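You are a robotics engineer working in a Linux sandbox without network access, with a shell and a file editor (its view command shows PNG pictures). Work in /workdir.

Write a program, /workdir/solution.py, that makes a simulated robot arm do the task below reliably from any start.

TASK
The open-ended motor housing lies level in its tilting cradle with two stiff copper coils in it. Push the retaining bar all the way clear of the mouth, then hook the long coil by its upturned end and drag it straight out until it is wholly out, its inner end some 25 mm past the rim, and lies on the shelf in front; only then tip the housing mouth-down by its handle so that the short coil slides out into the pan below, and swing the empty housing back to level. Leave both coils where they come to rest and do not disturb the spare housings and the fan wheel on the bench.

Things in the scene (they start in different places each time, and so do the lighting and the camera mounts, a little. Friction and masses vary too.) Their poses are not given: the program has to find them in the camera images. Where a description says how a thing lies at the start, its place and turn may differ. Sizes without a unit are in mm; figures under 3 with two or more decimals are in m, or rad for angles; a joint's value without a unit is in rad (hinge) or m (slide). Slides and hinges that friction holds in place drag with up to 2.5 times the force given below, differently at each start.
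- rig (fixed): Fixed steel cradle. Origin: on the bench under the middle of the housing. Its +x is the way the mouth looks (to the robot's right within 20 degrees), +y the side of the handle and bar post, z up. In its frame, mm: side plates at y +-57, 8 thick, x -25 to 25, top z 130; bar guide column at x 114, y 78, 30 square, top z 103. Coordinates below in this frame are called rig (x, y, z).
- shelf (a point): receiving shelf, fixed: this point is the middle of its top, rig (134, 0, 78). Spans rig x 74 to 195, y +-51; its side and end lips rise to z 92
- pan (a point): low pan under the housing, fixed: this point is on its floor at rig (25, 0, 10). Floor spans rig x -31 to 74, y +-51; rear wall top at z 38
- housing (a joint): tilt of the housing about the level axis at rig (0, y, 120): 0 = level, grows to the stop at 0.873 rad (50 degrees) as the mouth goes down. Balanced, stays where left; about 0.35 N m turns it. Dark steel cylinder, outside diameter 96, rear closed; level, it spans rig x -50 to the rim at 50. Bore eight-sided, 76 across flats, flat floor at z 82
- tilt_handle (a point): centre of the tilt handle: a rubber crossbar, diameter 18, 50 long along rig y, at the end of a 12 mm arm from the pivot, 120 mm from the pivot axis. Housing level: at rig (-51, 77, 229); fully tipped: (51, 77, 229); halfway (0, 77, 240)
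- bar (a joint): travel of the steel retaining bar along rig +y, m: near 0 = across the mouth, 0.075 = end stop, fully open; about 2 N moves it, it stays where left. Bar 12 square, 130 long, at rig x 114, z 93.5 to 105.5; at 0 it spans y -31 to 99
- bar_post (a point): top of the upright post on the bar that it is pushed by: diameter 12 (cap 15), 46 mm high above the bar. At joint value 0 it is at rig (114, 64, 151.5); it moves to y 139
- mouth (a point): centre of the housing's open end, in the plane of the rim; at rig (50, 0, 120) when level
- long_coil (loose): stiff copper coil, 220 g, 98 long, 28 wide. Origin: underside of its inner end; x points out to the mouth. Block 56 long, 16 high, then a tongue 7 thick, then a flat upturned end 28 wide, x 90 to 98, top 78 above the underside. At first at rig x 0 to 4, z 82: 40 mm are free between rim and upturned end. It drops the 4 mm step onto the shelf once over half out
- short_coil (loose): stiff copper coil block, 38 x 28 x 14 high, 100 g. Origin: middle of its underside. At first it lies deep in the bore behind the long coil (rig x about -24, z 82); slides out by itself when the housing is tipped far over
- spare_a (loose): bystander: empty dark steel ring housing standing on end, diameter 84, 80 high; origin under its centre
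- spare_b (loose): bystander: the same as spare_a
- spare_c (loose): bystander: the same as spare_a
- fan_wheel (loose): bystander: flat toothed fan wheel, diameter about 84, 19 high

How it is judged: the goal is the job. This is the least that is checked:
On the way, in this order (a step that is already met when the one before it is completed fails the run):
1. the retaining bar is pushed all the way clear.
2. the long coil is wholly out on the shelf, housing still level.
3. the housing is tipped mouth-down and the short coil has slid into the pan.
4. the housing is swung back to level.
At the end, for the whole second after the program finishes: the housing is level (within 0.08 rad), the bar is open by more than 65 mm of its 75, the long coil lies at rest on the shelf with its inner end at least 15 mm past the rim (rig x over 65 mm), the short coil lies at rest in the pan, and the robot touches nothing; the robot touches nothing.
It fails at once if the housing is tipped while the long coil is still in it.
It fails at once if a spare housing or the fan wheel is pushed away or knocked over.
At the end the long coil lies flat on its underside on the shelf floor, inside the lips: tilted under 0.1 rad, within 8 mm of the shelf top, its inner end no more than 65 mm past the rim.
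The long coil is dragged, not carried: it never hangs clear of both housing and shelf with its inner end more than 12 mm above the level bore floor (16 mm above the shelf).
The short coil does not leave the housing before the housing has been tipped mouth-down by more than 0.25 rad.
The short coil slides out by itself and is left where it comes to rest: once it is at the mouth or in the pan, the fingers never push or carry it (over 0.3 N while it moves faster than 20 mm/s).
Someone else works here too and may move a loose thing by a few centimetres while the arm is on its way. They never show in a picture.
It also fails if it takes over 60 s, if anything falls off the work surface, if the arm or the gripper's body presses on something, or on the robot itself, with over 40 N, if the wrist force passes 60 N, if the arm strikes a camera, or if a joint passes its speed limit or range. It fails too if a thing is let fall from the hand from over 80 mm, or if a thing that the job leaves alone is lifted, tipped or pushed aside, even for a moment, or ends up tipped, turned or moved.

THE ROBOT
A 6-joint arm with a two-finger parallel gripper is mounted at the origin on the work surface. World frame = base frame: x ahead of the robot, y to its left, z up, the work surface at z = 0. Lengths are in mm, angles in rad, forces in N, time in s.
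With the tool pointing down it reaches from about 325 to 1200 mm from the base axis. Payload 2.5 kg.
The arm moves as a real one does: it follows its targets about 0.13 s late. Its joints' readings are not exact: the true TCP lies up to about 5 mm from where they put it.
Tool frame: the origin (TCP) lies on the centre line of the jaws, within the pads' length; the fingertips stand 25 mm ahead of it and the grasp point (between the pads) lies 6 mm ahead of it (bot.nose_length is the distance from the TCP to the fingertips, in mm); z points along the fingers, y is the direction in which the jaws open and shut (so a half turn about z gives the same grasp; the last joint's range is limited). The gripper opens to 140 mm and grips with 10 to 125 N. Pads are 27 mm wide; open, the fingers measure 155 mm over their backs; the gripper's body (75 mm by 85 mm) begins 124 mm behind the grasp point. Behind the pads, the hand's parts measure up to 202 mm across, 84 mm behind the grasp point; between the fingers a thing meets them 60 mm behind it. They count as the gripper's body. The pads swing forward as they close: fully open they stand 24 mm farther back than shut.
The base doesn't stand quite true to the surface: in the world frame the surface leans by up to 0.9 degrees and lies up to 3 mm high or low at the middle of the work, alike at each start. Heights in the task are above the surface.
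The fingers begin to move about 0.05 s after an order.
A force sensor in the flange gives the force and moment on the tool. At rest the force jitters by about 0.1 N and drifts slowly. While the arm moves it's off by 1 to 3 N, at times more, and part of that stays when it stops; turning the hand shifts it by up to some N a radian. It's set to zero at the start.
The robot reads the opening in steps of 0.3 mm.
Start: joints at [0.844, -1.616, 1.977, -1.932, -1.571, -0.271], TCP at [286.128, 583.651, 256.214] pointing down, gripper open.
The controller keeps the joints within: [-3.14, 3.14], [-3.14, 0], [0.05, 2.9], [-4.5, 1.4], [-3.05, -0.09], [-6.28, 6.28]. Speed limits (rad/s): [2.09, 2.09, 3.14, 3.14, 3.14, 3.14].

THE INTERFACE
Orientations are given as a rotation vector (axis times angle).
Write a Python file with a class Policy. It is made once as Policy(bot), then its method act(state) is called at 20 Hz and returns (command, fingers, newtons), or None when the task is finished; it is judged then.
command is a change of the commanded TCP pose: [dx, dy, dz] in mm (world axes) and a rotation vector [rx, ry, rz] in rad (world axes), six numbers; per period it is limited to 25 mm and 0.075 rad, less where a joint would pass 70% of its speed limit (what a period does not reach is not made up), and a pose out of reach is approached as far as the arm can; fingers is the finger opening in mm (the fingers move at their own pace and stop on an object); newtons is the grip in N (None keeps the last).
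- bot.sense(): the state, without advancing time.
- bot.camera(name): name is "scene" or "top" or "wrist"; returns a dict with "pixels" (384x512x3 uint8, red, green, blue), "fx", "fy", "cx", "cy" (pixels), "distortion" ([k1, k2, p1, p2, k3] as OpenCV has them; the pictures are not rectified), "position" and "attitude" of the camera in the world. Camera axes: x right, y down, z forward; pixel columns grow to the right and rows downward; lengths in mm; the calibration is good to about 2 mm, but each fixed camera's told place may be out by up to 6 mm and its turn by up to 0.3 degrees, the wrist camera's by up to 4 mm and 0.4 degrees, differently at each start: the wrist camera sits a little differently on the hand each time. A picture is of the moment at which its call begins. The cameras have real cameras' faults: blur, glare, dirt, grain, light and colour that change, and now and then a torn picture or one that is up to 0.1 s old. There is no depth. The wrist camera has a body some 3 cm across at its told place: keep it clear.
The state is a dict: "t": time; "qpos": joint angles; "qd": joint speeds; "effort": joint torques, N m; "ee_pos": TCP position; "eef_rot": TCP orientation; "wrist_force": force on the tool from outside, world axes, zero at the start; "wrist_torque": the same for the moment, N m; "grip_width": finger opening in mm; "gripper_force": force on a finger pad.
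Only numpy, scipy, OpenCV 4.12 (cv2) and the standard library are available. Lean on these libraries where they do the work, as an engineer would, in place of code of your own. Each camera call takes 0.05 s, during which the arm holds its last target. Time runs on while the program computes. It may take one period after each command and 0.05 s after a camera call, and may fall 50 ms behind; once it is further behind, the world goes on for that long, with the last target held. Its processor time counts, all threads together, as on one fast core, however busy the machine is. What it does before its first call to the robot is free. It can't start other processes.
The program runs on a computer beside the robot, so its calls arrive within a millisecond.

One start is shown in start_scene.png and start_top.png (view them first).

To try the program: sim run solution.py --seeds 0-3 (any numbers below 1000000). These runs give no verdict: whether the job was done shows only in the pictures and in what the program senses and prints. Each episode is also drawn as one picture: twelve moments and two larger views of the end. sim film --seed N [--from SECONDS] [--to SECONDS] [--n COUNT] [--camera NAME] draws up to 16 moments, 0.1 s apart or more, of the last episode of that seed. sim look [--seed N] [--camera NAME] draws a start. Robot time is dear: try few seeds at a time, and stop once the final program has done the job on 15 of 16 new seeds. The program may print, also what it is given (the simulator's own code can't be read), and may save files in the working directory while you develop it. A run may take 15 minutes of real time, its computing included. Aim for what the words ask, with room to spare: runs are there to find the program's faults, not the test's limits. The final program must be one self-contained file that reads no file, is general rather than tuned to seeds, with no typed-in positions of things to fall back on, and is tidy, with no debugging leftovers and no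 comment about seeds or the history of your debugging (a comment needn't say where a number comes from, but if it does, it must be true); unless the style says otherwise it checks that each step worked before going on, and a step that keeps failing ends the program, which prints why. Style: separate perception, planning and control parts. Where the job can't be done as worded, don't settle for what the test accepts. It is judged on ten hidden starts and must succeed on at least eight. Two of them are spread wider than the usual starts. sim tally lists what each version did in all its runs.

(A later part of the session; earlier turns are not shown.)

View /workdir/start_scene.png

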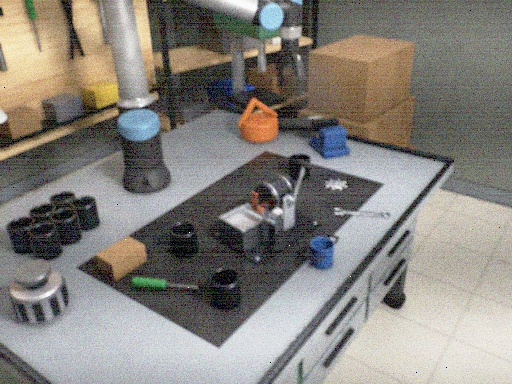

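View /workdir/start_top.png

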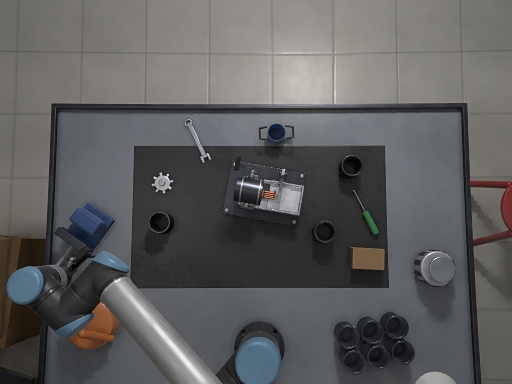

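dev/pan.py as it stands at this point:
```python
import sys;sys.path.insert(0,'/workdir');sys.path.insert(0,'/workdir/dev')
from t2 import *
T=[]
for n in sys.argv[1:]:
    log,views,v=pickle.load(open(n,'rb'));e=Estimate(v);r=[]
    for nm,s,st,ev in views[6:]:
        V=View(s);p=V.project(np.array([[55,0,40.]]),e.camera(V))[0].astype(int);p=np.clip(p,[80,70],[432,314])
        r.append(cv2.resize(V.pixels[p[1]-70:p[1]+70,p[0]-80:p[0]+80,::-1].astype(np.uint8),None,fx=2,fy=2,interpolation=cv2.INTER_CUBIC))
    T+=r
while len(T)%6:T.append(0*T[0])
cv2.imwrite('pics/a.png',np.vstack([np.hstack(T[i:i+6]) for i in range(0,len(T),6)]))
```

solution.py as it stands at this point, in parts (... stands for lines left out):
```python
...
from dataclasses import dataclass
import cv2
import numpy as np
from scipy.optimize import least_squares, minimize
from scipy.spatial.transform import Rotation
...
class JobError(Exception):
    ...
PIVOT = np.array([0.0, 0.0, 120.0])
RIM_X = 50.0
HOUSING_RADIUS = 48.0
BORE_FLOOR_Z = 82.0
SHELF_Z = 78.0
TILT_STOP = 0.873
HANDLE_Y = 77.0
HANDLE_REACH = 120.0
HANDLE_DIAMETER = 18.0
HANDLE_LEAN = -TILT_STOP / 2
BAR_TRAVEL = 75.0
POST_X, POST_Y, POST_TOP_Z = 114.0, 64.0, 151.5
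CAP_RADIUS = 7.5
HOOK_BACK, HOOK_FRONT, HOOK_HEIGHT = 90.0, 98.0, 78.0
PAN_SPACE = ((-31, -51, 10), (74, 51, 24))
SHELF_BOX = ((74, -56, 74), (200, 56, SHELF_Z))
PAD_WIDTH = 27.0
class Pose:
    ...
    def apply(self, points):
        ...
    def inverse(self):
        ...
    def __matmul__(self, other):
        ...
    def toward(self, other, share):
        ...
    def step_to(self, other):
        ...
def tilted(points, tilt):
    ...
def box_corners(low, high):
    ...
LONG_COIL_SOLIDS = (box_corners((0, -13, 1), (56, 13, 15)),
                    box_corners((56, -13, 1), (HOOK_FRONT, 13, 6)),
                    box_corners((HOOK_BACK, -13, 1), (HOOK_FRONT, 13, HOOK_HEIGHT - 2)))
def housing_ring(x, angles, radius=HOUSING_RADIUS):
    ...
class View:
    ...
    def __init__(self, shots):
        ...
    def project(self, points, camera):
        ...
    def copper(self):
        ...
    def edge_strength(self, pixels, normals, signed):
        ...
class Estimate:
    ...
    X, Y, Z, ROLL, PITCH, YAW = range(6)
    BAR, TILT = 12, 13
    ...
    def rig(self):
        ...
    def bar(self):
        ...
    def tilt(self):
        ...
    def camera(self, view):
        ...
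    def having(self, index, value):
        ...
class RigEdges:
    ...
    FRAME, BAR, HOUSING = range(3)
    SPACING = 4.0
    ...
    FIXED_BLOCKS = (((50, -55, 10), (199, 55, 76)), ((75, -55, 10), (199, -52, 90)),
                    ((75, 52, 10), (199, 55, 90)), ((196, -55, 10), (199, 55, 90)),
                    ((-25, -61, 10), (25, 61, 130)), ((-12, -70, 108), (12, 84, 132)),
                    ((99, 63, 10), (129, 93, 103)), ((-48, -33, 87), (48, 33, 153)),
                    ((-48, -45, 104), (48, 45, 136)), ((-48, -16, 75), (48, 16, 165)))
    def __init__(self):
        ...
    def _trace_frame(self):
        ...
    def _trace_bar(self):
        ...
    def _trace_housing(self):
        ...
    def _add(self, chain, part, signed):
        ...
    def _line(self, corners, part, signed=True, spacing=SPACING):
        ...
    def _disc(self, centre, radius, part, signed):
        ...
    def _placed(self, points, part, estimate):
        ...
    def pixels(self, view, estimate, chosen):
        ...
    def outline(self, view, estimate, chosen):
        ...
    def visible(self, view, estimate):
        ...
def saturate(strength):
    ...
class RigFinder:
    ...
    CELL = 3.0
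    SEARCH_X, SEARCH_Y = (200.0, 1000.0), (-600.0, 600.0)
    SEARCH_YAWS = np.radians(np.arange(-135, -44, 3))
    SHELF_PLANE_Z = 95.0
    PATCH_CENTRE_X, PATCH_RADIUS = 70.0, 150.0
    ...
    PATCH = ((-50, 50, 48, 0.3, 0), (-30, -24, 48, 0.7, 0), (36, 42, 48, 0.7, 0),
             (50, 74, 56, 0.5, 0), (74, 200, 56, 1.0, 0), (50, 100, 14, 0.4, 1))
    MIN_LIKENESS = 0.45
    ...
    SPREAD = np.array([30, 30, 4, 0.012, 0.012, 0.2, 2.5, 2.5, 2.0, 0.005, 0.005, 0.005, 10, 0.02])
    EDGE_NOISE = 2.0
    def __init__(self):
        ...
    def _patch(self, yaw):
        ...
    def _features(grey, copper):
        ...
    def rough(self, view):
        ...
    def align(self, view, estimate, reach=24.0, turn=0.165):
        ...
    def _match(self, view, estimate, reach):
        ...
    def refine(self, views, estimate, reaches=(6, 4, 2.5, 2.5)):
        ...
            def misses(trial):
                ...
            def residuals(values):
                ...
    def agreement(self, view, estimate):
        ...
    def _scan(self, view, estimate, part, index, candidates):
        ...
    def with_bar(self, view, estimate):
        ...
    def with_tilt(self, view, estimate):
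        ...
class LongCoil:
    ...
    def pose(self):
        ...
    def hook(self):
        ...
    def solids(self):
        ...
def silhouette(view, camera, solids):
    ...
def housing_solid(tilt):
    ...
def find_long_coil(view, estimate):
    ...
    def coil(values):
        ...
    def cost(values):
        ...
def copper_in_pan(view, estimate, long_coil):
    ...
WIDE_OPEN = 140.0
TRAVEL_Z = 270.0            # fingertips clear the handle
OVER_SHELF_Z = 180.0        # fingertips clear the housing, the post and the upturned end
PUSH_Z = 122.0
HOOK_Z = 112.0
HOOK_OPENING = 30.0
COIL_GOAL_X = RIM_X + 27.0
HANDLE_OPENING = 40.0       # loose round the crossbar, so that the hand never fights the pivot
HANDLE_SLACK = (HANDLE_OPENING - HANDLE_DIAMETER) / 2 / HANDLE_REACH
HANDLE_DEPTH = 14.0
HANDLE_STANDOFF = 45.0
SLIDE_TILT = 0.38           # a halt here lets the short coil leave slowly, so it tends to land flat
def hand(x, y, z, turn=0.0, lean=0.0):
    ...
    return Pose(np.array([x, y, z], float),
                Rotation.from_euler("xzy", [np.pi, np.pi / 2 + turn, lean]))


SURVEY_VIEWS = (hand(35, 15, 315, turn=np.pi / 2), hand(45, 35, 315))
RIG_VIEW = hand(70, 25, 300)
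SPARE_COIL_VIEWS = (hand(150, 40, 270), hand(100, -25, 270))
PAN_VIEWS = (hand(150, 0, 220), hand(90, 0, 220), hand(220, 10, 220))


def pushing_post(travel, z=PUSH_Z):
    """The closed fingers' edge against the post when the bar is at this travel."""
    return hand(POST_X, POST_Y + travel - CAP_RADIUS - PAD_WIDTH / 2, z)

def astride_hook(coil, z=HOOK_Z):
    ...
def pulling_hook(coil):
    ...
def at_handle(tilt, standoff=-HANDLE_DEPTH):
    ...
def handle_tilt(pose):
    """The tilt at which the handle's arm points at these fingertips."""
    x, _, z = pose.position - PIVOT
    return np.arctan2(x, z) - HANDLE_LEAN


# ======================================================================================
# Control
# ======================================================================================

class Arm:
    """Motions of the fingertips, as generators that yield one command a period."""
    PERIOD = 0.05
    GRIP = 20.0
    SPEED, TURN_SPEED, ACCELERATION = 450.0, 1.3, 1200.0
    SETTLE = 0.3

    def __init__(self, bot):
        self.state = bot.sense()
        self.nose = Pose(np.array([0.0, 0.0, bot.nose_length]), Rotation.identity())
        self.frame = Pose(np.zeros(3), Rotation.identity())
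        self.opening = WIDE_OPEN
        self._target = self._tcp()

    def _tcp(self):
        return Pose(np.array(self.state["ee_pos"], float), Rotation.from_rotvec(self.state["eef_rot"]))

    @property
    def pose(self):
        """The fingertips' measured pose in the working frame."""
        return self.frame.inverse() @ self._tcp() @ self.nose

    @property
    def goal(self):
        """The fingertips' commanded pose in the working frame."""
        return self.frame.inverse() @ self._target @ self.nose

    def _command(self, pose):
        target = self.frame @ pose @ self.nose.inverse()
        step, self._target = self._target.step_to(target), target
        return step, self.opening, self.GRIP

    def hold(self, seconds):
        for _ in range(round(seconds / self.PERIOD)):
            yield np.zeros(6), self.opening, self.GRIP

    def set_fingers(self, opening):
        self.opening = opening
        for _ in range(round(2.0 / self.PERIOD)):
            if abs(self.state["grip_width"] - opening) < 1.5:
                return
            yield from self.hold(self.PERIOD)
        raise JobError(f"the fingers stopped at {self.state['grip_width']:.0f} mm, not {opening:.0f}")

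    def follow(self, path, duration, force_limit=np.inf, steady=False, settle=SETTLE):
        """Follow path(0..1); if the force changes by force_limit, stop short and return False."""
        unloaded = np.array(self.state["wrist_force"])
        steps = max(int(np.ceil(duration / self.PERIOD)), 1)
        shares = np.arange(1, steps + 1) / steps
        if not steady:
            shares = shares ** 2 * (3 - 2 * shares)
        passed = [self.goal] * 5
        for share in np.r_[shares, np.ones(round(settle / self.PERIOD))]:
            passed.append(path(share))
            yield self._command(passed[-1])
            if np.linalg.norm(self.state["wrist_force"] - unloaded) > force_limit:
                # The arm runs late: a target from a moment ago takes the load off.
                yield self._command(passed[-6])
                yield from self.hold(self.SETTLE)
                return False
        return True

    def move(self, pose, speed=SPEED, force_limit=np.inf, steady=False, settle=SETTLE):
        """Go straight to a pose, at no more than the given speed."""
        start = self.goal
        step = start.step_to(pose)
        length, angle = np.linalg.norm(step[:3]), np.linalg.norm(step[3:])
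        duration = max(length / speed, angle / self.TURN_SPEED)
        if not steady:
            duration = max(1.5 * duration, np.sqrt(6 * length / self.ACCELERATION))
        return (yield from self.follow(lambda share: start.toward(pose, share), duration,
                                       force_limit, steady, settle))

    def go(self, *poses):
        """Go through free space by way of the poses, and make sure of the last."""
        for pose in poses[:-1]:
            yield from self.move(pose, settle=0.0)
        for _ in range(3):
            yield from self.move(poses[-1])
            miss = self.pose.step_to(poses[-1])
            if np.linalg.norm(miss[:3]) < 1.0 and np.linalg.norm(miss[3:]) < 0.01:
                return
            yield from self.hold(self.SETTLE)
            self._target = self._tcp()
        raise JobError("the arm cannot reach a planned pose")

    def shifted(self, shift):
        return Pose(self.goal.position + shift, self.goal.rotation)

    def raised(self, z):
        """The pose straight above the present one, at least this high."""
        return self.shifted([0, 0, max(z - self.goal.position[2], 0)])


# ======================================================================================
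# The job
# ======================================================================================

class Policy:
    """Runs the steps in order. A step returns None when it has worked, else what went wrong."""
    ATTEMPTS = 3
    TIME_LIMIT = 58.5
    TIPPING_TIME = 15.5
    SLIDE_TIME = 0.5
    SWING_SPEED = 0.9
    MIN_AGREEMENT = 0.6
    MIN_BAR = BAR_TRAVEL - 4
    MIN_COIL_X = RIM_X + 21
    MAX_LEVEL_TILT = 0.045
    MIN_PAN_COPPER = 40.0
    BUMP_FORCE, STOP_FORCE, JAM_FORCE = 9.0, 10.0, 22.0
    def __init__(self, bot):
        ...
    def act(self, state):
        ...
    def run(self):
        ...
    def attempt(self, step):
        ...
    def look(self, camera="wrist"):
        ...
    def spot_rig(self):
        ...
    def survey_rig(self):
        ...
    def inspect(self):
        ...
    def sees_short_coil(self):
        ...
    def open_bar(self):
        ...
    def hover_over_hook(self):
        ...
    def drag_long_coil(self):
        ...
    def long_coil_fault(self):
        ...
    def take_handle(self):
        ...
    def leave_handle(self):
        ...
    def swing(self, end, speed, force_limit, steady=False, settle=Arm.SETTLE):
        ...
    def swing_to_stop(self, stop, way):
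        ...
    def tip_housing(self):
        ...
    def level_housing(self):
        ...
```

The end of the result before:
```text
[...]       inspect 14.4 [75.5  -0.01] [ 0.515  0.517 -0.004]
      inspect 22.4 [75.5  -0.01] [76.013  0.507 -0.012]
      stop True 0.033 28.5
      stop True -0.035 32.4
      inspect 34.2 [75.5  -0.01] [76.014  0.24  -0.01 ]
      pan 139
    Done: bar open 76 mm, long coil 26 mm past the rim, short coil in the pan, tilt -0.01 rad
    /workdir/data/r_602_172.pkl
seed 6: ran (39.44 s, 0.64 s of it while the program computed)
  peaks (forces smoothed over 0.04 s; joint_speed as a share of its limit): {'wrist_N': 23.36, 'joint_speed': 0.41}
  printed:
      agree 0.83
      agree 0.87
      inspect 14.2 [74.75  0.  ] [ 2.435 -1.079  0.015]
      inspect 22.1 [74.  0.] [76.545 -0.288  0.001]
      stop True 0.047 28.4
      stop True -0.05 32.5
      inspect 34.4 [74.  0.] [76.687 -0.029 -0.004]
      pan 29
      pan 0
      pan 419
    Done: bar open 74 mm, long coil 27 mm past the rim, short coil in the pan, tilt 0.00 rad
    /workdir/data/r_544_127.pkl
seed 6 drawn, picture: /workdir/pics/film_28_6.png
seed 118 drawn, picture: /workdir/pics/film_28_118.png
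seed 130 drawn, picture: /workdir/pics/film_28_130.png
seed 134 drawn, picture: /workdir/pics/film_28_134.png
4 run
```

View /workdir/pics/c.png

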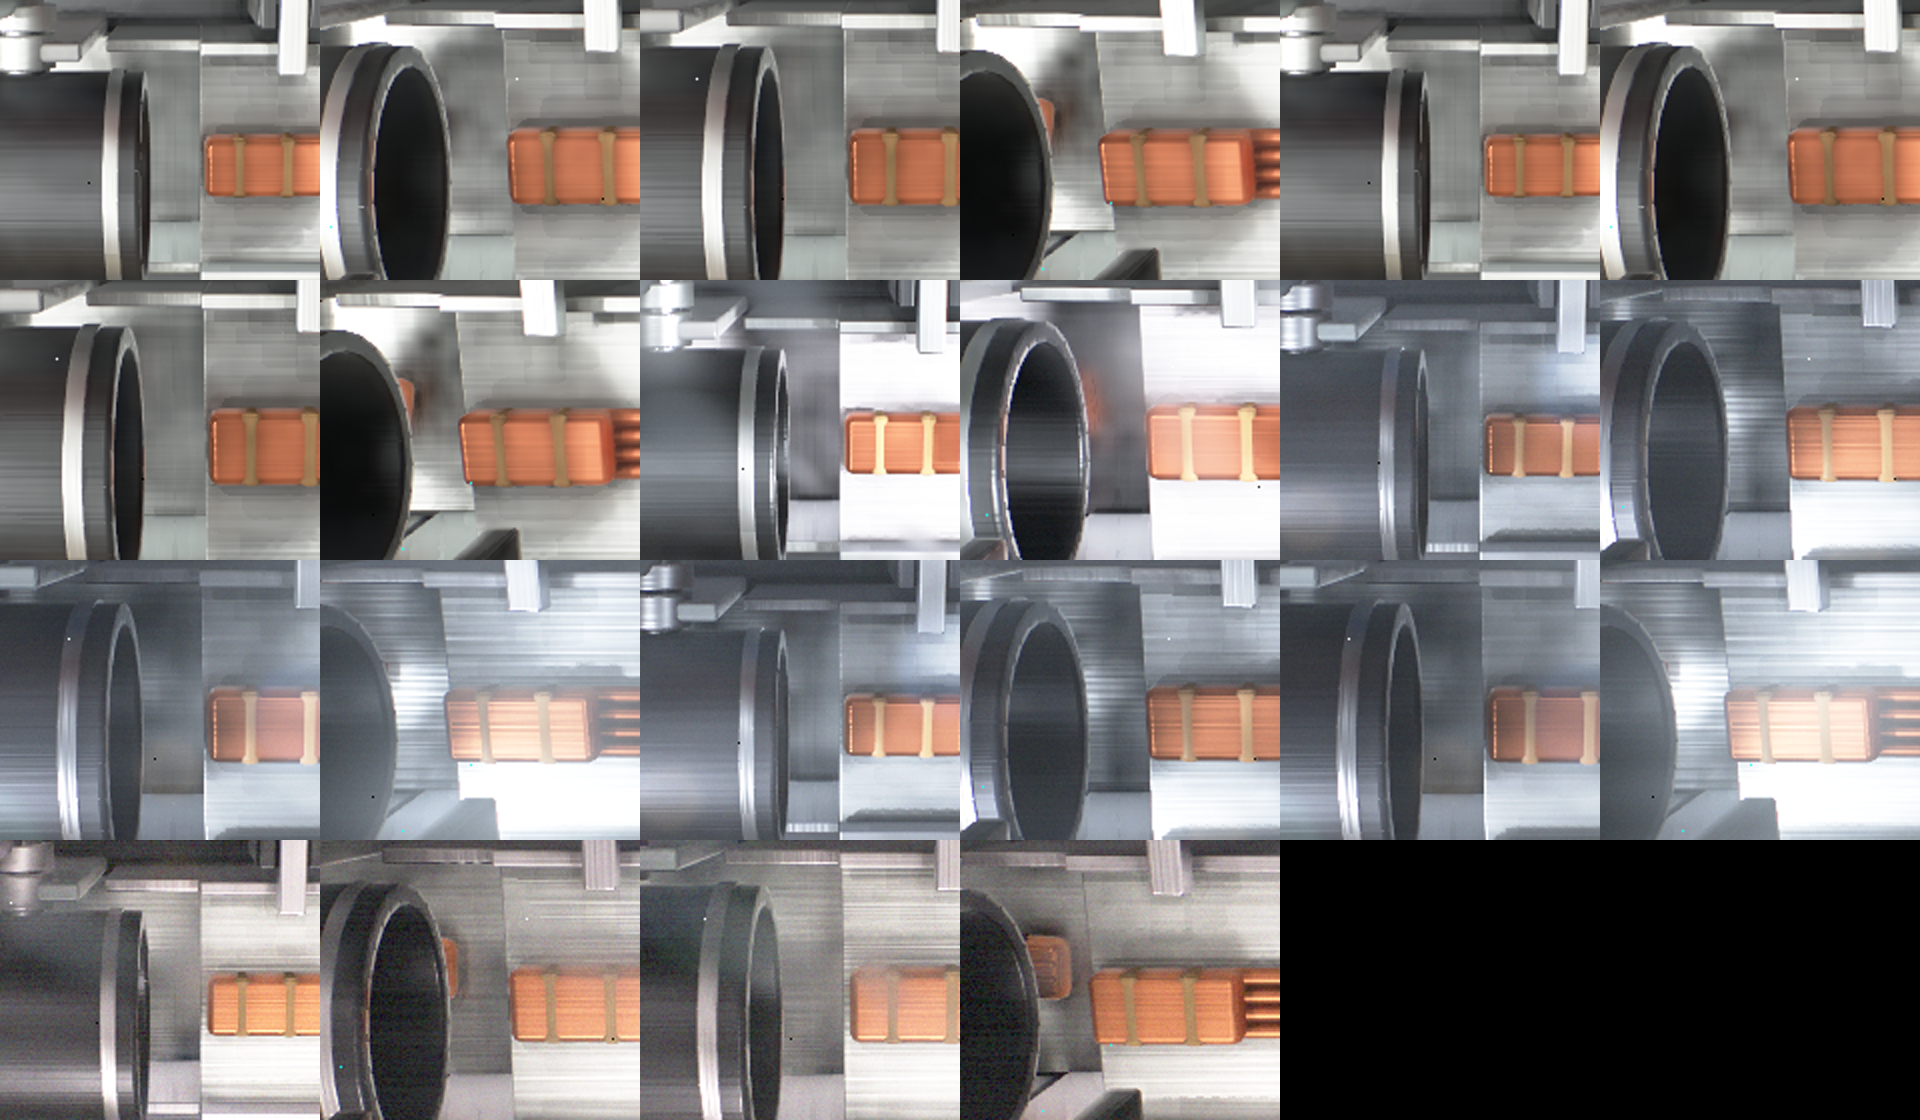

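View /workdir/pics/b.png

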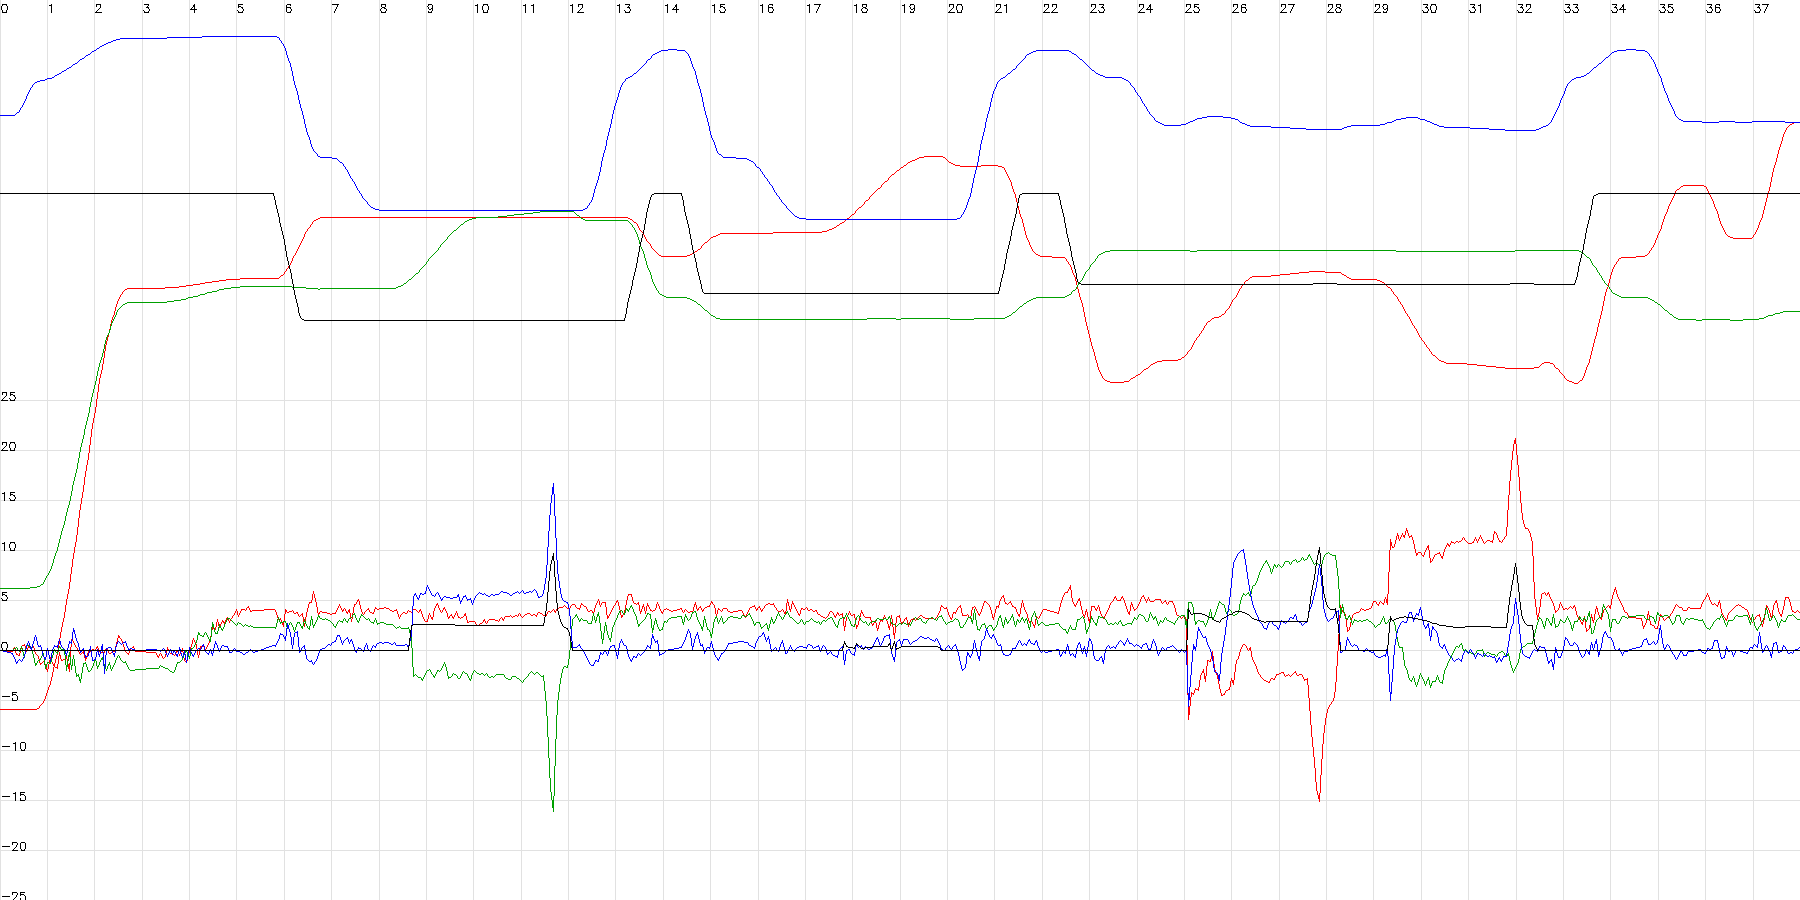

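```bash
cd /workdir; python3 - <<'E'
s=open('solution.py').read()
def rep(a,b):
    global s
    assert a in s,a
    s=s.replace(a,b)
rep("PAN_VIEWS = (hand(150, 0, 220), hand(90, 0, 220), hand(220, 10, 220))","# Each of these sees another strip of the pan through the gap between housing and shelf.\nPAN_VIEWS = (hand(170, 0, 220, lean=0.45), hand(195, 0, 220, lean=0.75), hand(110, 0, 220))")
rep("TIPPING_TIME = 15.5","TIPPING_TIME = 17.0")
open('solution.py','w').write(s)
E
cat solution.py dev/tail.py > dev/dbg.py; sim run dev/dbg.py --seeds 130,118,103;  python3 dev/pan.py data/r_424_-68.pkl data/r_623_4.pkl data/r_404_160.pkl
```

View /workdir/pics/a.png

```bash
cd /workdir; cat solution.py; awk 'length>101' solution.py
```

```text
seed 130: ran (37.05 s, 0.65 s of it while the program computed)
  peaks (forces smoothed over 0.04 s; joint_speed as a share of its limit): {'wrist_N': 23.4, 'joint_speed': 0.55}
  printed:
      agree 0.87
      agree 0.88
      inspect 14.4 [74.75  0.01] [ 3.135 -0.709  0.011]
      inspect 22.3 [74.75  0.01] [75.258 -0.82   0.005]
      stop True 0.044 28.6
      stop True -0.032 32.4
      inspect 34.2 [74.75  0.01] [75.445 -0.864  0.007]
      pan 57
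    Done: bar open 75 mm, long coil 25 mm past the rim, short coil in the pan, tilt 0.01 rad
    /workdir/data/r_424_-68.pkl
seed 118: ran (37.86 s, 0.56 s of it while the program computed)
  peaks (forces smoothed over 0.04 s; joint_speed as a share of its limit): {'wrist_N': 20.34, 'joint_speed': 0.4}
  printed:
      agree 0.91
      agree 0.87
      inspect 14.7 [76.25  0.  ] [ 0.764 -1.047  0.014]
      inspect 22.7 [76.25  0.  ] [76.553 -1.334  0.008]
      stop True 0.033 28.7
      stop True -0.029 32.5
      inspect 34.3 [76.25  0.  ] [76.547 -1.151  0.008]
      pan 24
      pan 206
    Done: bar open 76 mm, long coil 27 mm past the rim, short coil in the pan, tilt 0.00 rad
    /workdir/data/r_623_4.pkl
seed 103: ran (36.4 s, 0.7 s of it while the program computed)
  peaks (forces smoothed over 0.04 s; joint_speed as a share of its limit): {'wrist_N': 22.24, 'joint_speed': 0.5}
  printed:
      agree 0.87
      agree 0.85
      inspect 13.8 [75.5  0. ] [ 2.682 -2.578  0.03 ]
      inspect 21.7 [74.75  0.01] [75.732 -1.054  0.007]
      stop True 0.041 27.9
      stop True -0.032 31.8
      inspect 33.6 [74.75  0.  ] [75.732 -1.054  0.007]
      pan 370
    Done: bar open 75 mm, long coil 26 mm past the rim, short coil in the pan, tilt 0.00 rad
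    /workdir/data/r_404_160.pkl
seed 103 drawn, picture: /workdir/pics/film_31_103.png
seed 118 drawn, picture: /workdir/pics/film_31_118.png
seed 130 drawn, picture: /workdir/pics/film_31_130.png
3 run
```

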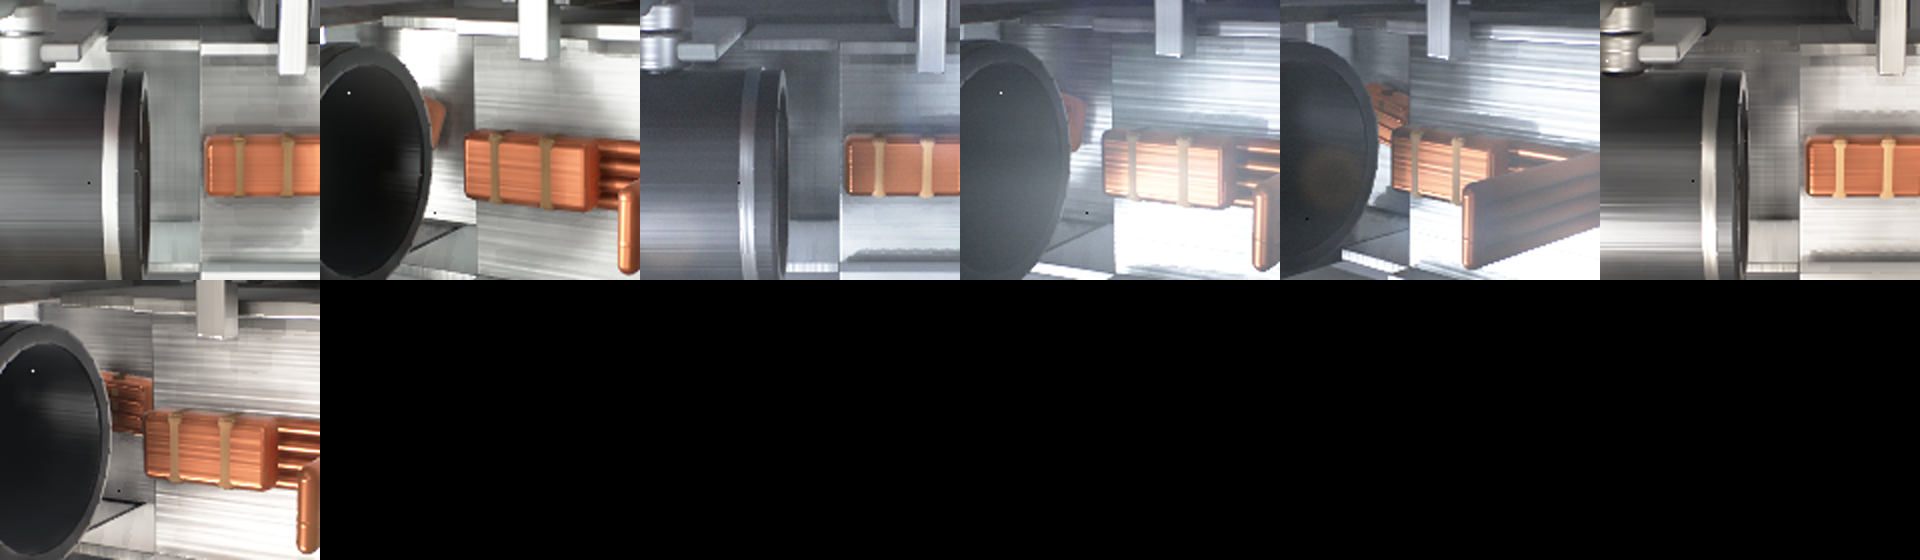

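```text
"""Empty the motor housing: open the bar, drag the long coil out, tip the short one out, level.

Parts: geometry, perception (pictures -> rig pose, bar, tilt, coils), planning (hand poses in the
rig frame), control (guarded motion) and the job that runs and checks the steps.
Lengths are in mm, angles in rad, forces in N, times in s.
"""
from dataclasses import dataclass

import cv2
import numpy as np
from scipy.optimize import least_squares, minimize
from scipy.spatial.transform import Rotation

cv2.setNumThreads(1)


class JobError(Exception):
    """The job cannot go on; the message says why."""


# ======================================================================================
# Geometry (rig frame unless a name says otherwise)
# ======================================================================================

PIVOT = np.array([0.0, 0.0, 120.0])
RIM_X = 50.0
HOUSING_RADIUS = 48.0
BORE_FLOOR_Z = 82.0
SHELF_Z = 78.0
TILT_STOP = 0.873
HANDLE_Y = 77.0
HANDLE_REACH = 120.0
HANDLE_DIAMETER = 18.0
HANDLE_LEAN = -TILT_STOP / 2
BAR_TRAVEL = 75.0
POST_X, POST_Y, POST_TOP_Z = 114.0, 64.0, 151.5
CAP_RADIUS = 7.5
HOOK_BACK, HOOK_FRONT, HOOK_HEIGHT = 90.0, 98.0, 78.0
PAN_SPACE = ((-31, -51, 10), (74, 51, 24))
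SHELF_BOX = ((74, -56, 74), (200, 56, SHELF_Z))
PAD_WIDTH = 27.0


@dataclass(frozen=True)
class Pose:
    """A rigid transform."""
    position: np.ndarray
    rotation: Rotation

    def apply(self, points):
        return self.rotation.apply(points) + self.position

    def inverse(self):
        back = self.rotation.inv()
        return Pose(-back.apply(self.position), back)

    def __matmul__(self, other):
        return Pose(self.apply(other.position), self.rotation * other.rotation)

    def toward(self, other, share):
        turn = (other.rotation * self.rotation.inv()).as_rotvec()
        return Pose(self.position + share * (other.position - self.position),
                    Rotation.from_rotvec(share * turn) * self.rotation)

    def step_to(self, other):
        """Shift and rotation vector, in the parent's axes, that lead to the other pose."""
        return np.r_[other.position - self.position,
                     (other.rotation * self.rotation.inv()).as_rotvec()]


def tilted(points, tilt):
    """Where points of the level housing are when it is tilted."""
    return Rotation.from_rotvec([0.0, tilt, 0.0]).apply(points - PIVOT) + PIVOT


def box_corners(low, high):
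    return np.array(np.meshgrid(*zip(low, high)), float).reshape(3, -1).T


# The long coil as it looks, in its own frame: block, tongue and upturned end.
LONG_COIL_SOLIDS = (box_corners((0, -13, 1), (56, 13, 15)),
                    box_corners((56, -13, 1), (HOOK_FRONT, 13, 6)),
                    box_corners((HOOK_BACK, -13, 1), (HOOK_FRONT, 13, HOOK_HEIGHT - 2)))


def housing_ring(x, angles, radius=HOUSING_RADIUS):
    """Points round the level housing; angle 0 is on top."""
    return PIVOT + np.c_[np.full(len(angles), x), radius * np.sin(angles), radius * np.cos(angles)]


# ======================================================================================
# Perception
# ======================================================================================

class View:
    """The median of a few pictures from a camera at rest, with the camera's calibration."""

    def __init__(self, shots):
        shot = shots[-1]
        stack = np.sort([s["pixels"] for s in shots], axis=0)
        self.pixels = stack[len(shots) // 2].astype(np.float32)
        self.matrix = np.array([[shot["fx"], 0, shot["cx"]], [0, shot["fy"], shot["cy"]], [0, 0, 1]])
        self.distortion = np.asarray(shot["distortion"], float)
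        self.pose = Pose(np.array(shot["position"], float), Rotation.from_rotvec(shot["attitude"]))
        self.grey = self.pixels.mean(axis=2)
        smooth = cv2.GaussianBlur(self.grey, (0, 0), 0.8)
        self.gradient = np.dstack([cv2.Sobel(smooth, cv2.CV_32F, *order, scale=1 / 8)
                                   for order in ((1, 0), (0, 1))])

    def project(self, points, camera):
        """Pixels of points that are given in the same frame as the camera pose."""
        back = camera.inverse()
        pixels, _ = cv2.projectPoints(np.ascontiguousarray(points, float), back.rotation.as_rotvec(),
                                      back.position, self.matrix, self.distortion)
        return pixels[:, 0]

    def copper(self):
        """How much each pixel looks like copper, 0 to 1: brown in shade, pale yellow in glare."""
        smooth = cv2.GaussianBlur(self.pixels, (0, 0), 0.8)
        light = np.median(smooth[::4, ::4].reshape(-1, 3) + 1, axis=0)
        unclipped = np.clip((255 - smooth[..., 2:]) / 50, 0, 1)
        red, green, blue = np.moveaxis(smooth * (1 + (light.mean() / light - 1) * unclipped), 2, 0)
        warmth = red - np.minimum(blue, (green + blue) / 2) - np.maximum(green - red, 0)
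        return np.clip(warmth / (0.04 * red + 15) - 0.5, 0, 1).astype(np.float32)

    def edge_strength(self, pixels, normals, signed):
        """Brightness slope across edges at pixels (..., n, 2), less the slope along them."""
        spots = pixels.reshape(-1, len(normals), 2).astype(np.float32)
        slope = cv2.remap(self.gradient, spots, None, cv2.INTER_LINEAR)
        across = slope[..., 0] * normals[:, 0] + slope[..., 1] * normals[:, 1]
        along = slope[..., 0] * normals[:, 1] - slope[..., 1] * normals[:, 0]
        strength = np.where(signed, across, np.abs(across)) - 0.7 * np.abs(along)
        return np.maximum(strength, 0).reshape(pixels.shape[:-1])


@dataclass(frozen=True)
class Estimate:
    """The rig's pose in the world, its two joints, and the wrist camera's mounting error."""
    values: np.ndarray

    X, Y, Z, ROLL, PITCH, YAW = range(6)
    BAR, TILT = 12, 13

    @property
    def rig(self):
        return Pose(self.values[:3], Rotation.from_euler("xyz", self.values[3:6]))

    @property
    def bar(self):
        return self.values[self.BAR]

    @property
    def tilt(self):
        return self.values[self.TILT]

    def camera(self, view):
        """The wrist camera's true pose in the rig frame."""
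        mount = Pose(self.values[6:9], Rotation.from_rotvec(self.values[9:12]))
        return self.rig.inverse() @ view.pose @ mount

    def having(self, index, value):
        values = self.values.copy()
        values[index] = value
        return Estimate(values)


class RigEdges:
    """Points on the edges of the rig that show from above.

    A signed edge has its brighter side on the left, seen from above along its direction.
    """
    FRAME, BAR, HOUSING = range(3)
    SPACING = 4.0
    # Boxes that hide what lies behind them: pan, lips, cradle, bar guide and level housing.
    FIXED_BLOCKS = (((50, -55, 10), (199, 55, 76)), ((75, -55, 10), (199, -52, 90)),
                    ((75, 52, 10), (199, 55, 90)), ((196, -55, 10), (199, 55, 90)),
                    ((-25, -61, 10), (25, 61, 130)), ((-12, -70, 108), (12, 84, 132)),
                    ((99, 63, 10), (129, 93, 103)), ((-48, -33, 87), (48, 33, 153)),
                    ((-48, -45, 104), (48, 45, 136)), ((-48, -16, 75), (48, 16, 165)))

    def __init__(self):
        self._pieces = []
        self._trace_frame()
        self._trace_bar()
        self._trace_housing()
        self.points, self.ahead, self.part, self.signed = map(np.concatenate, zip(*self._pieces))

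    def _trace_frame(self):
        """Base plate, its four bolt heads and the shelf's lips."""
        self._line([(-93, -93.5, 7), (205, -93.5, 7), (205, 118.5, 7), (-93, 118.5, 7),
                    (-93, -93.5, 7)], self.FRAME, signed=False, spacing=12.0)
        for x in (-79, 190.5):
            for y in (-80, 104.7):
                self._disc((x, y, 13.3), 7.0, self.FRAME, signed=True)
        self._line([(76, -56.7, 92), (201, -56.7, 92), (201, 56.5, 92), (128, 56.5, 92)], self.FRAME)

    def _trace_bar(self):
        """Both ends of the bar and the cap of its post."""
        self._line([(108, 40, 105.5), (108, -31, 105.5), (120, -31, 105.5), (120, 40, 105.5)],
                   self.BAR, signed=False)
        self._line([(120, 76, 105.5), (120, 99, 105.5), (108, 99, 105.5), (108, 76, 105.5)],
                   self.BAR, spacing=2.5)
        self._disc((POST_X, POST_Y, POST_TOP_Z), CAP_RADIUS, self.BAR, signed=False)

    def _trace_housing(self):
        """The two bright bands, both ends of the cylinder and the handle."""
        arc = np.linspace(-0.8, 0.8, 17)
        for back, front in ((-30, -24), (36, 42)):
            self._add(housing_ring(back, -arc, 49.2), self.HOUSING, True)
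            self._add(housing_ring(front, arc, 49.2), self.HOUSING, True)
        for end in (-RIM_X, RIM_X):
            self._add(housing_ring(end, arc), self.HOUSING, False)
        handle = tilted(PIVOT + [0, HANDLE_Y, HANDLE_REACH], HANDLE_LEAN)
        self._line(handle + [(-9, -25, 0), (-9, 25, 0), (9, 25, 0), (9, -25, 0), (-9, -25, 0)],
                   self.HOUSING)

    def _add(self, chain, part, signed):
        middles, steps = (chain[1:] + chain[:-1]) / 2, np.diff(chain, axis=0)
        ahead = middles + steps / np.linalg.norm(steps, axis=1, keepdims=True)
        self._pieces.append((middles, ahead, np.full(len(steps), part), np.full(len(steps), signed)))

    def _line(self, corners, part, signed=True, spacing=SPACING):
        corners = np.array(corners, float)
        for start, end in zip(corners, corners[1:]):
            count = round(np.linalg.norm(end - start) / spacing)
            self._add(np.linspace(start, end, count + 1), part, signed)

    def _disc(self, centre, radius, part, signed):
        angles = np.linspace(0, 2 * np.pi, 17)
        self._add(centre + radius * np.c_[np.cos(angles), np.sin(angles), 0 * angles], part, signed)

    def _placed(self, points, part, estimate):
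        points = points.copy()
        points[part == self.BAR, 1] += estimate.bar
        return np.where((part == self.HOUSING)[:, None], tilted(points, estimate.tilt), points)

    def pixels(self, view, estimate, chosen):
        points = self._placed(self.points[chosen], self.part[chosen], estimate)
        return view.project(points, estimate.camera(view))

    def outline(self, view, estimate, chosen):
        """Pixels of the chosen points, and unit normals toward the brighter side."""
        pixels = self.pixels(view, estimate, chosen)
        ahead = self._placed(self.ahead[chosen], self.part[chosen], estimate)
        along = view.project(ahead, estimate.camera(view)) - pixels
        along /= np.linalg.norm(along, axis=1, keepdims=True)
        return pixels, np.c_[along[:, 1], -along[:, 0]]

    def visible(self, view, estimate):
        """Indices of the points in the picture that the rig itself does not hide."""
        points = self._placed(self.points, self.part, estimate)
        camera = estimate.camera(view)
        pixels = view.project(points, camera)
        seen = np.all((pixels > 5) & (pixels < np.array(view.grey.shape[::-1]) - 6), axis=1)
        rays = camera.position - points + 1e-9
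        for block in self.FIXED_BLOCKS:
            cuts = (np.array(block)[:, None] - points) / rays
            enter, leave = cuts.min(axis=0).max(axis=1), cuts.max(axis=0).min(axis=1)
            seen &= (enter > leave) | (leave < 0)
        return np.flatnonzero(seen)


def saturate(strength):
    """Let many faint edges outvote a few glaring ones."""
    return strength / (strength + 4.0)


class RigFinder:
    """Finds the rig roughly from the top camera, then exactly from wrist views."""
    CELL = 3.0
    SEARCH_X, SEARCH_Y = (200.0, 1000.0), (-600.0, 600.0)
    SEARCH_YAWS = np.radians(np.arange(-135, -44, 3))
    SHELF_PLANE_Z = 95.0
    PATCH_CENTRE_X, PATCH_RADIUS = 70.0, 150.0
    # Painted back to front: x from, x to, half width, brightness, copper.
    PATCH = ((-50, 50, 48, 0.3, 0), (-30, -24, 48, 0.7, 0), (36, 42, 48, 0.7, 0),
             (50, 74, 56, 0.5, 0), (74, 200, 56, 1.0, 0), (50, 100, 14, 0.4, 1))
    MIN_LIKENESS = 0.45
    # How far each value of an Estimate may be expected to stray from its first guess.
    SPREAD = np.array([30, 30, 4, 0.012, 0.012, 0.2, 2.5, 2.5, 2.0, 0.005, 0.005, 0.005, 10, 0.02])
    EDGE_NOISE = 2.0

    def __init__(self):
        self.edges = RigEdges()
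        rows, columns = np.meshgrid(np.arange(*self.SEARCH_Y, self.CELL),
                                    np.arange(*self.SEARCH_X, self.CELL), indexing="ij")
        self.plane = np.dstack([columns, rows, np.full(rows.shape, self.SHELF_PLANE_Z)])
        self.patches = [self._patch(yaw) for yaw in self.SEARCH_YAWS]

    def _patch(self, yaw):
        """Brightness and copper of the rig from straight above, on the search grid."""
        axis = np.arange(-self.PATCH_RADIUS, self.PATCH_RADIUS + 1, self.CELL)
        world_x, world_y = np.meshgrid(axis, axis)
        x = np.cos(yaw) * world_x + np.sin(yaw) * world_y + self.PATCH_CENTRE_X
        y = np.cos(yaw) * world_y - np.sin(yaw) * world_x
        patch = np.zeros((*x.shape, 2), np.float32)
        for start, end, half_width, brightness, copper in self.PATCH:
            patch[(x > start) & (x < end) & (np.abs(y) < half_width)] = brightness, copper
        return self._features(*cv2.split(patch))

    @staticmethod
    def _features(grey, copper):
        detail = cv2.GaussianBlur(grey, (0, 0), 1.2) - cv2.GaussianBlur(grey, (0, 0), 10)
        return detail, cv2.GaussianBlur(copper, (0, 0), 1.5)

    def rough(self, view):
        """Match a sketch of the rig against the top picture, flattened to the shelf's height."""
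        coarse = self.plane[::8, ::8]
        spots = view.project(coarse.reshape(-1, 3), view.pose).reshape(*coarse.shape[:2], 2)
        index = np.mgrid[:self.plane.shape[0], :self.plane.shape[1]].astype(np.float32) / 8
        spots = cv2.remap(spots.astype(np.float32), index[1], index[0], cv2.INTER_LINEAR,
                          borderMode=cv2.BORDER_REPLICATE)
        grey, copper = self._features(*(
            cv2.remap(layer, spots, None, cv2.INTER_LINEAR, borderMode=cv2.BORDER_REPLICATE)
            for layer in (view.grey, view.copper())))
        best = (-1.0, None, None)
        for yaw, (grey_patch, copper_patch) in zip(self.SEARCH_YAWS, self.patches):
            likeness = (0.7 * cv2.matchTemplate(grey, grey_patch, cv2.TM_CCOEFF_NORMED)
                        + 0.3 * cv2.matchTemplate(copper, copper_patch, cv2.TM_CCORR_NORMED))
            _, peak, _, corner = cv2.minMaxLoc(likeness)
            if peak > best[0]:
                best = (peak, yaw, corner)
        peak, yaw, (column, row) = best
        if peak < self.MIN_LIKENESS:
            return None
        centre = self.plane[row, column, :2] + self.PATCH_RADIUS
        values = np.zeros(len(self.SPREAD))
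        values[:2] = centre - self.PATCH_CENTRE_X * np.array([np.cos(yaw), np.sin(yaw)])
        values[Estimate.YAW] = yaw
        return Estimate(values)

    def align(self, view, estimate, reach=24.0, turn=0.165):
< truncated lines 333-508 >
...WS = (hand(170, 0, 220, lean=0.45), hand(195, 0, 220, lean=0.75), hand(110, 0, 220))


def pushing_post(travel, z=PUSH_Z):
    """The closed fingers' edge against the post when the bar is at this travel."""
    return hand(POST_X, POST_Y + travel - CAP_RADIUS - PAD_WIDTH / 2, z)


def astride_hook(coil, z=HOOK_Z):
    """One finger behind the upturned end and one ahead of it, neither touching."""
    return hand(*coil.hook, z)


def pulling_hook(coil):
    """The rear finger against the upturned end of a coil that lies straight."""
    return hand(coil.x + HOOK_BACK + HOOK_OPENING / 2, coil.y, HOOK_Z)


def at_handle(tilt, standoff=-HANDLE_DEPTH):
    """The hand in line with the handle's arm, fingertips this far outside the crossbar's axis."""
    lean = HANDLE_LEAN + tilt
    return hand(*tilted(PIVOT + [0, HANDLE_Y, HANDLE_REACH + standoff], lean), lean=lean)


def handle_tilt(pose):
    """The tilt at which the handle's arm points at these fingertips."""
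    x, _, z = pose.position - PIVOT
    return np.arctan2(x, z) - HANDLE_LEAN


# ======================================================================================
# Control
# ======================================================================================

class Arm:
    """Motions of the fingertips, as generators that yield one command a period."""
    PERIOD = 0.05
    GRIP = 20.0
    SPEED, TURN_SPEED, ACCELERATION = 450.0, 1.3, 1200.0
    SETTLE = 0.3

    def __init__(self, bot):
        self.state = bot.sense()
        self.nose = Pose(np.array([0.0, 0.0, bot.nose_length]), Rotation.identity())
        self.frame = Pose(np.zeros(3), Rotation.identity())
        self.opening = WIDE_OPEN
        self._target = self._tcp()

    def _tcp(self):
        return Pose(np.array(self.state["ee_pos"], float), Rotation.from_rotvec(self.state["eef_rot"]))

    @property
    def pose(self):
        """The fingertips' measured pose in the working frame."""
        return self.frame.inverse() @ self._tcp() @ self.nose

    @property
    def goal(self):
        """The fingertips' commanded pose in the working frame."""
        return self.frame.inverse() @ self._target @ self.nose

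    def _command(self, pose):
        target = self.frame @ pose @ self.nose.inverse()
        step, self._target = self._target.step_to(target), target
        return step, self.opening, self.GRIP

    def hold(self, seconds):
        for _ in range(round(seconds / self.PERIOD)):
            yield np.zeros(6), self.opening, self.GRIP

    def set_fingers(self, opening):
        self.opening = opening
        for _ in range(round(2.0 / self.PERIOD)):
            if abs(self.state["grip_width"] - opening) < 1.5:
                return
            yield from self.hold(self.PERIOD)
        raise JobError(f"the fingers stopped at {self.state['grip_width']:.0f} mm, not {opening:.0f}")

    def follow(self, path, duration, force_limit=np.inf, steady=False, settle=SETTLE):
        """Follow path(0..1); if the force changes by force_limit, stop short and return False."""
        unloaded = np.array(self.state["wrist_force"])
        steps = max(int(np.ceil(duration / self.PERIOD)), 1)
        shares = np.arange(1, steps + 1) / steps
        if not steady:
            shares = shares ** 2 * (3 - 2 * shares)
        passed = [self.goal] * 5
        for share in np.r_[shares, np.ones(round(settle / self.PERIOD))]:
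            passed.append(path(share))
            yield self._command(passed[-1])
            if np.linalg.norm(self.state["wrist_force"] - unloaded) > force_limit:
                # The arm runs late: a target from a moment ago takes the load off.
                yield self._command(passed[-6])
                yield from self.hold(self.SETTLE)
                return False
        return True

    def move(self, pose, speed=SPEED, force_limit=np.inf, steady=False, settle=SETTLE):
        """Go straight to a pose, at no more than the given speed."""
        start = self.goal
        step = start.step_to(pose)
        length, angle = np.linalg.norm(step[:3]), np.linalg.norm(step[3:])
        duration = max(length / speed, angle / self.TURN_SPEED)
        if not steady:
            duration = max(1.5 * duration, np.sqrt(6 * length / self.ACCELERATION))
        return (yield from self.follow(lambda share: start.toward(pose, share), duration,
                                       force_limit, steady, settle))

    def go(self, *poses):
        """Go through free space by way of the poses, and make sure of the last."""
        for pose in poses[:-1]:
            yield from self.move(pose, settle=0.0)
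        for _ in range(3):
            yield from self.move(poses[-1])
            miss = self.pose.step_to(poses[-1])
            if np.linalg.norm(miss[:3]) < 1.0 and np.linalg.norm(miss[3:]) < 0.01:
                return
            yield from self.hold(self.SETTLE)
            self._target = self._tcp()
        raise JobError("the arm cannot reach a planned pose")

    def shifted(self, shift):
        return Pose(self.goal.position + shift, self.goal.rotation)

    def raised(self, z):
        """The pose straight above the present one, at least this high."""
        return self.shifted([0, 0, max(z - self.goal.position[2], 0)])


# ======================================================================================
# The job
# ======================================================================================

class Policy:
    """Runs the steps in order. A step returns None when it has worked, else what went wrong."""
    ATTEMPTS = 3
    TIME_LIMIT = 58.5
    TIPPING_TIME = 17.0
    SLIDE_TIME = 0.5
    SWING_SPEED = 0.9
    MIN_AGREEMENT = 0.6
    MIN_BAR = BAR_TRAVEL - 4
    MIN_COIL_X = RIM_X + 21
    MAX_LEVEL_TILT = 0.045
    MIN_PAN_COPPER = 40.0
    BUMP_FORCE, STOP_FORCE, JAM_FORCE = 9.0, 10.0, 22.0

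    def __init__(self, bot):
        self.finder = RigFinder()
        self.bot = bot
        self.arm = Arm(bot)
        self.estimate = None
        self.coil = None
        self.has_handle = False
        self.commands = self.run()

    def act(self, state):
        self.arm.state = state
        try:
            if state["t"] > self.TIME_LIMIT:
                raise JobError("out of time")
            return next(self.commands, None)
        except JobError as error:
            print(f"Stopped: {error}")
            return None

    def run(self):
        for step in (self.spot_rig, self.survey_rig, self.open_bar, self.drag_long_coil):
            yield from self.attempt(step)
        # The tipped housing hides the pan, so the short coil is looked for once it is level again.
        while True:
            yield from self.attempt(self.tip_housing)
            yield from self.attempt(self.level_housing)
            if (yield from self.sees_short_coil()):
                break
            if self.arm.state["t"] + self.TIPPING_TIME > self.TIME_LIMIT:
                raise JobError("the short coil does not show in the pan; no time to tip again")
            print("The short coil does not show in the pan; tipping again")
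        print(f"Done: bar open {self.estimate.bar:.0f} mm, long coil {self.coil.x - RIM_X:.0f} mm "
              f"past the rim, short coil in the pan, tilt {self.estimate.tilt:.2f} rad")

    def attempt(self, step):
        for _ in range(self.ATTEMPTS):
            fault = yield from step()
            if fault is None:
                return
            print(f"{step.__name__}: {fault}")
        raise JobError(f"{step.__name__} keeps failing: {fault}")

    # ---- looking ----

    def look(self, camera="wrist"):
        return View([self.bot.camera(camera) for _ in range(3)])

    def spot_rig(self):
        self.estimate = self.finder.rough(self.look("top"))
        if self.estimate is None:
            yield from self.arm.hold(0.5)
            return "the rig does not show in the top picture"
        return None

    def survey_rig(self):
        arm, finder, estimate = self.arm, self.finder, self.estimate
        yield from arm.move(arm.raised(TRAVEL_Z), settle=0.0)
        views = []
        for pose in SURVEY_VIEWS:
            arm.frame = estimate.rig
            yield from arm.go(pose)
            views.append(self.look())
            estimate = finder.align(views[-1], estimate)
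            estimate = finder.refine(views, finder.with_bar(views[-1], estimate))
        agreement = min(finder.agreement(view, estimate) for view in views)
        if agreement < self.MIN_AGREEMENT:
            return f"only {agreement:.0%} of the rig's edges match the wrist pictures"
        self.estimate, arm.frame = estimate, estimate.rig
        return None

    def inspect(self):
        """Rise above the rig and measure the bar, the tilt and the long coil."""
        arm = self.arm
        yield from arm.move(arm.raised(TRAVEL_Z), settle=0.0)
        arm.opening = WIDE_OPEN
        yield from arm.go(RIG_VIEW)
        view = self.look()
        self.estimate = self.finder.with_tilt(view, self.finder.with_bar(view, self.estimate))
        self.coil = find_long_coil(view, self.estimate)
        for pose in SPARE_COIL_VIEWS:
            if self.coil is None:
                yield from arm.go(pose)
                self.coil = find_long_coil(self.look(), self.estimate)

    def sees_short_coil(self):
        for pose in PAN_VIEWS:
            yield from self.arm.go(pose)
            if copper_in_pan(self.look(), self.estimate, self.coil) > self.MIN_PAN_COPPER:
                return True
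        return False

    # ---- the bar ----

    def open_bar(self):
        arm = self.arm
        start = self.estimate.bar - 8
        arm.opening = 0.0
        yield from arm.go(pushing_post(start, OVER_SHELF_Z))
        yield from arm.set_fingers(0.0)
        if (yield from arm.move(pushing_post(start), 100, self.BUMP_FORCE)):
            if (yield from arm.move(pushing_post(BAR_TRAVEL - 4), 65, self.JAM_FORCE)):
                yield from arm.move(pushing_post(BAR_TRAVEL + 8), 6, self.STOP_FORCE, steady=True)
            yield from arm.move(arm.shifted([0, -10, 0]), settle=0.0)
        yield from self.inspect()
        if self.estimate.bar < self.MIN_BAR:
            return f"the bar is open by only {self.estimate.bar:.0f} mm"
        return None

    # ---- the long coil ----

    def hover_over_hook(self):
        """Go above the upturned end and look again until it is right under the fingers."""
        self.arm.opening = HOOK_OPENING
        for _ in range(self.ATTEMPTS):
            expected = self.coil
            yield from self.arm.go(astride_hook(expected, OVER_SHELF_Z))
            self.coil = find_long_coil(self.look(), self.estimate) or expected
            if np.linalg.norm(self.coil.hook - expected.hook) < 4:
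                return True
        return False

    def drag_long_coil(self):
        arm = self.arm
        if self.coil is not None and (yield from self.hover_over_hook()):
            yield from arm.set_fingers(HOOK_OPENING)
            if (yield from arm.move(astride_hook(self.coil), 85, self.BUMP_FORCE)):
                goal = LongCoil(COIL_GOAL_X, self.coil.hook[1])
                yield from arm.move(pulling_hook(goal), 55, self.JAM_FORCE)
                slack = (HOOK_OPENING - (HOOK_FRONT - HOOK_BACK)) / 2
                yield from arm.move(arm.shifted([-slack, 0, 0]), settle=0.1)
        yield from self.inspect()
        return self.long_coil_fault()

    def long_coil_fault(self):
        if self.coil is None:
            return "the long coil does not show in the picture"
        if self.coil.x < self.MIN_COIL_X:
            return f"the long coil's inner end is only at rig x {self.coil.x:.0f} mm"
        return None

    # ---- the housing ----

    def take_handle(self):
        """Bring the open fingers down on both sides of the crossbar, unless they are there."""
        arm, tilt = self.arm, np.clip(self.estimate.tilt, 0, TILT_STOP)
        if not self.has_handle:
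            arm.opening = HANDLE_OPENING
            yield from arm.go(arm.raised(TRAVEL_Z), at_handle(tilt, HANDLE_STANDOFF))
            yield from arm.set_fingers(HANDLE_OPENING)
            self.has_handle = yield from arm.move(at_handle(tilt), 100, self.BUMP_FORCE)
        return self.has_handle

    def leave_handle(self):
        yield from self.arm.move(at_handle(handle_tilt(self.arm.goal), HANDLE_STANDOFF), settle=0.0)
        self.has_handle = False

    def swing(self, end, speed, force_limit, steady=False, settle=Arm.SETTLE):
        start = handle_tilt(self.arm.goal)
        duration = abs(end - start) / speed * (1.0 if steady else 1.5)
        return (yield from self.arm.follow(lambda share: at_handle(start + share * (end - start)),
                                           duration, force_limit, steady, settle))

    def swing_to_stop(self, stop, way):
        """Push the handle most of the way, creep on, then ease off; True if the stop was felt."""
        touch = stop + way * HANDLE_SLACK
        felt = False
        if (yield from self.swing(touch - way * 0.05, self.SWING_SPEED, self.JAM_FORCE)):
            felt = not (yield from self.swing(touch + way * 0.06, 0.06, self.STOP_FORCE, steady=True))
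        yield from self.arm.move(at_handle(handle_tilt(self.arm.goal) - way * HANDLE_SLACK), settle=0.0)
        return felt

    def tip_housing(self):
        fault = self.long_coil_fault()
        if fault is not None:
            raise JobError(f"not safe to tip: {fault}")
        halt = max(SLIDE_TILT, self.estimate.tilt - 0.1) + HANDLE_SLACK
        if ((yield from self.take_handle())
                and (yield from self.swing(halt, self.SWING_SPEED, self.JAM_FORCE, settle=0.05))
                and (yield from self.swing_to_stop(TILT_STOP, +1))):
            yield from self.arm.hold(self.SLIDE_TIME)
            return None
        yield from self.leave_handle()
        yield from self.inspect()
        if self.estimate.tilt < TILT_STOP - 0.05:
            return f"the housing is tipped by only {self.estimate.tilt:.2f} rad"
        return None

    def level_housing(self):
        if (yield from self.take_handle()):
            yield from self.swing_to_stop(0.0, -1)
        yield from self.leave_handle()
        yield from self.inspect()
        if abs(self.estimate.tilt) > self.MAX_LEVEL_TILT:
            return f"the housing is still tipped by {self.estimate.tilt:.2f} rad"
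        fault = self.long_coil_fault()
        if fault is not None:
            raise JobError(f"after levelling, {fault}")
        return None
        return Pose(np.array(self.state["ee_pos"], float), Rotation.from_rotvec(self.state["eef_rot"]))
        raise JobError(f"the fingers stopped at {self.state['grip_width']:.0f} mm, not {opening:.0f}")
            felt = not (yield from self.swing(touch + way * 0.06, 0.06, self.STOP_FORCE, steady=True))
        yield from self.arm.move(at_handle(handle_tilt(self.arm.goal) - way * HANDLE_SLACK), settle=0.0)
```

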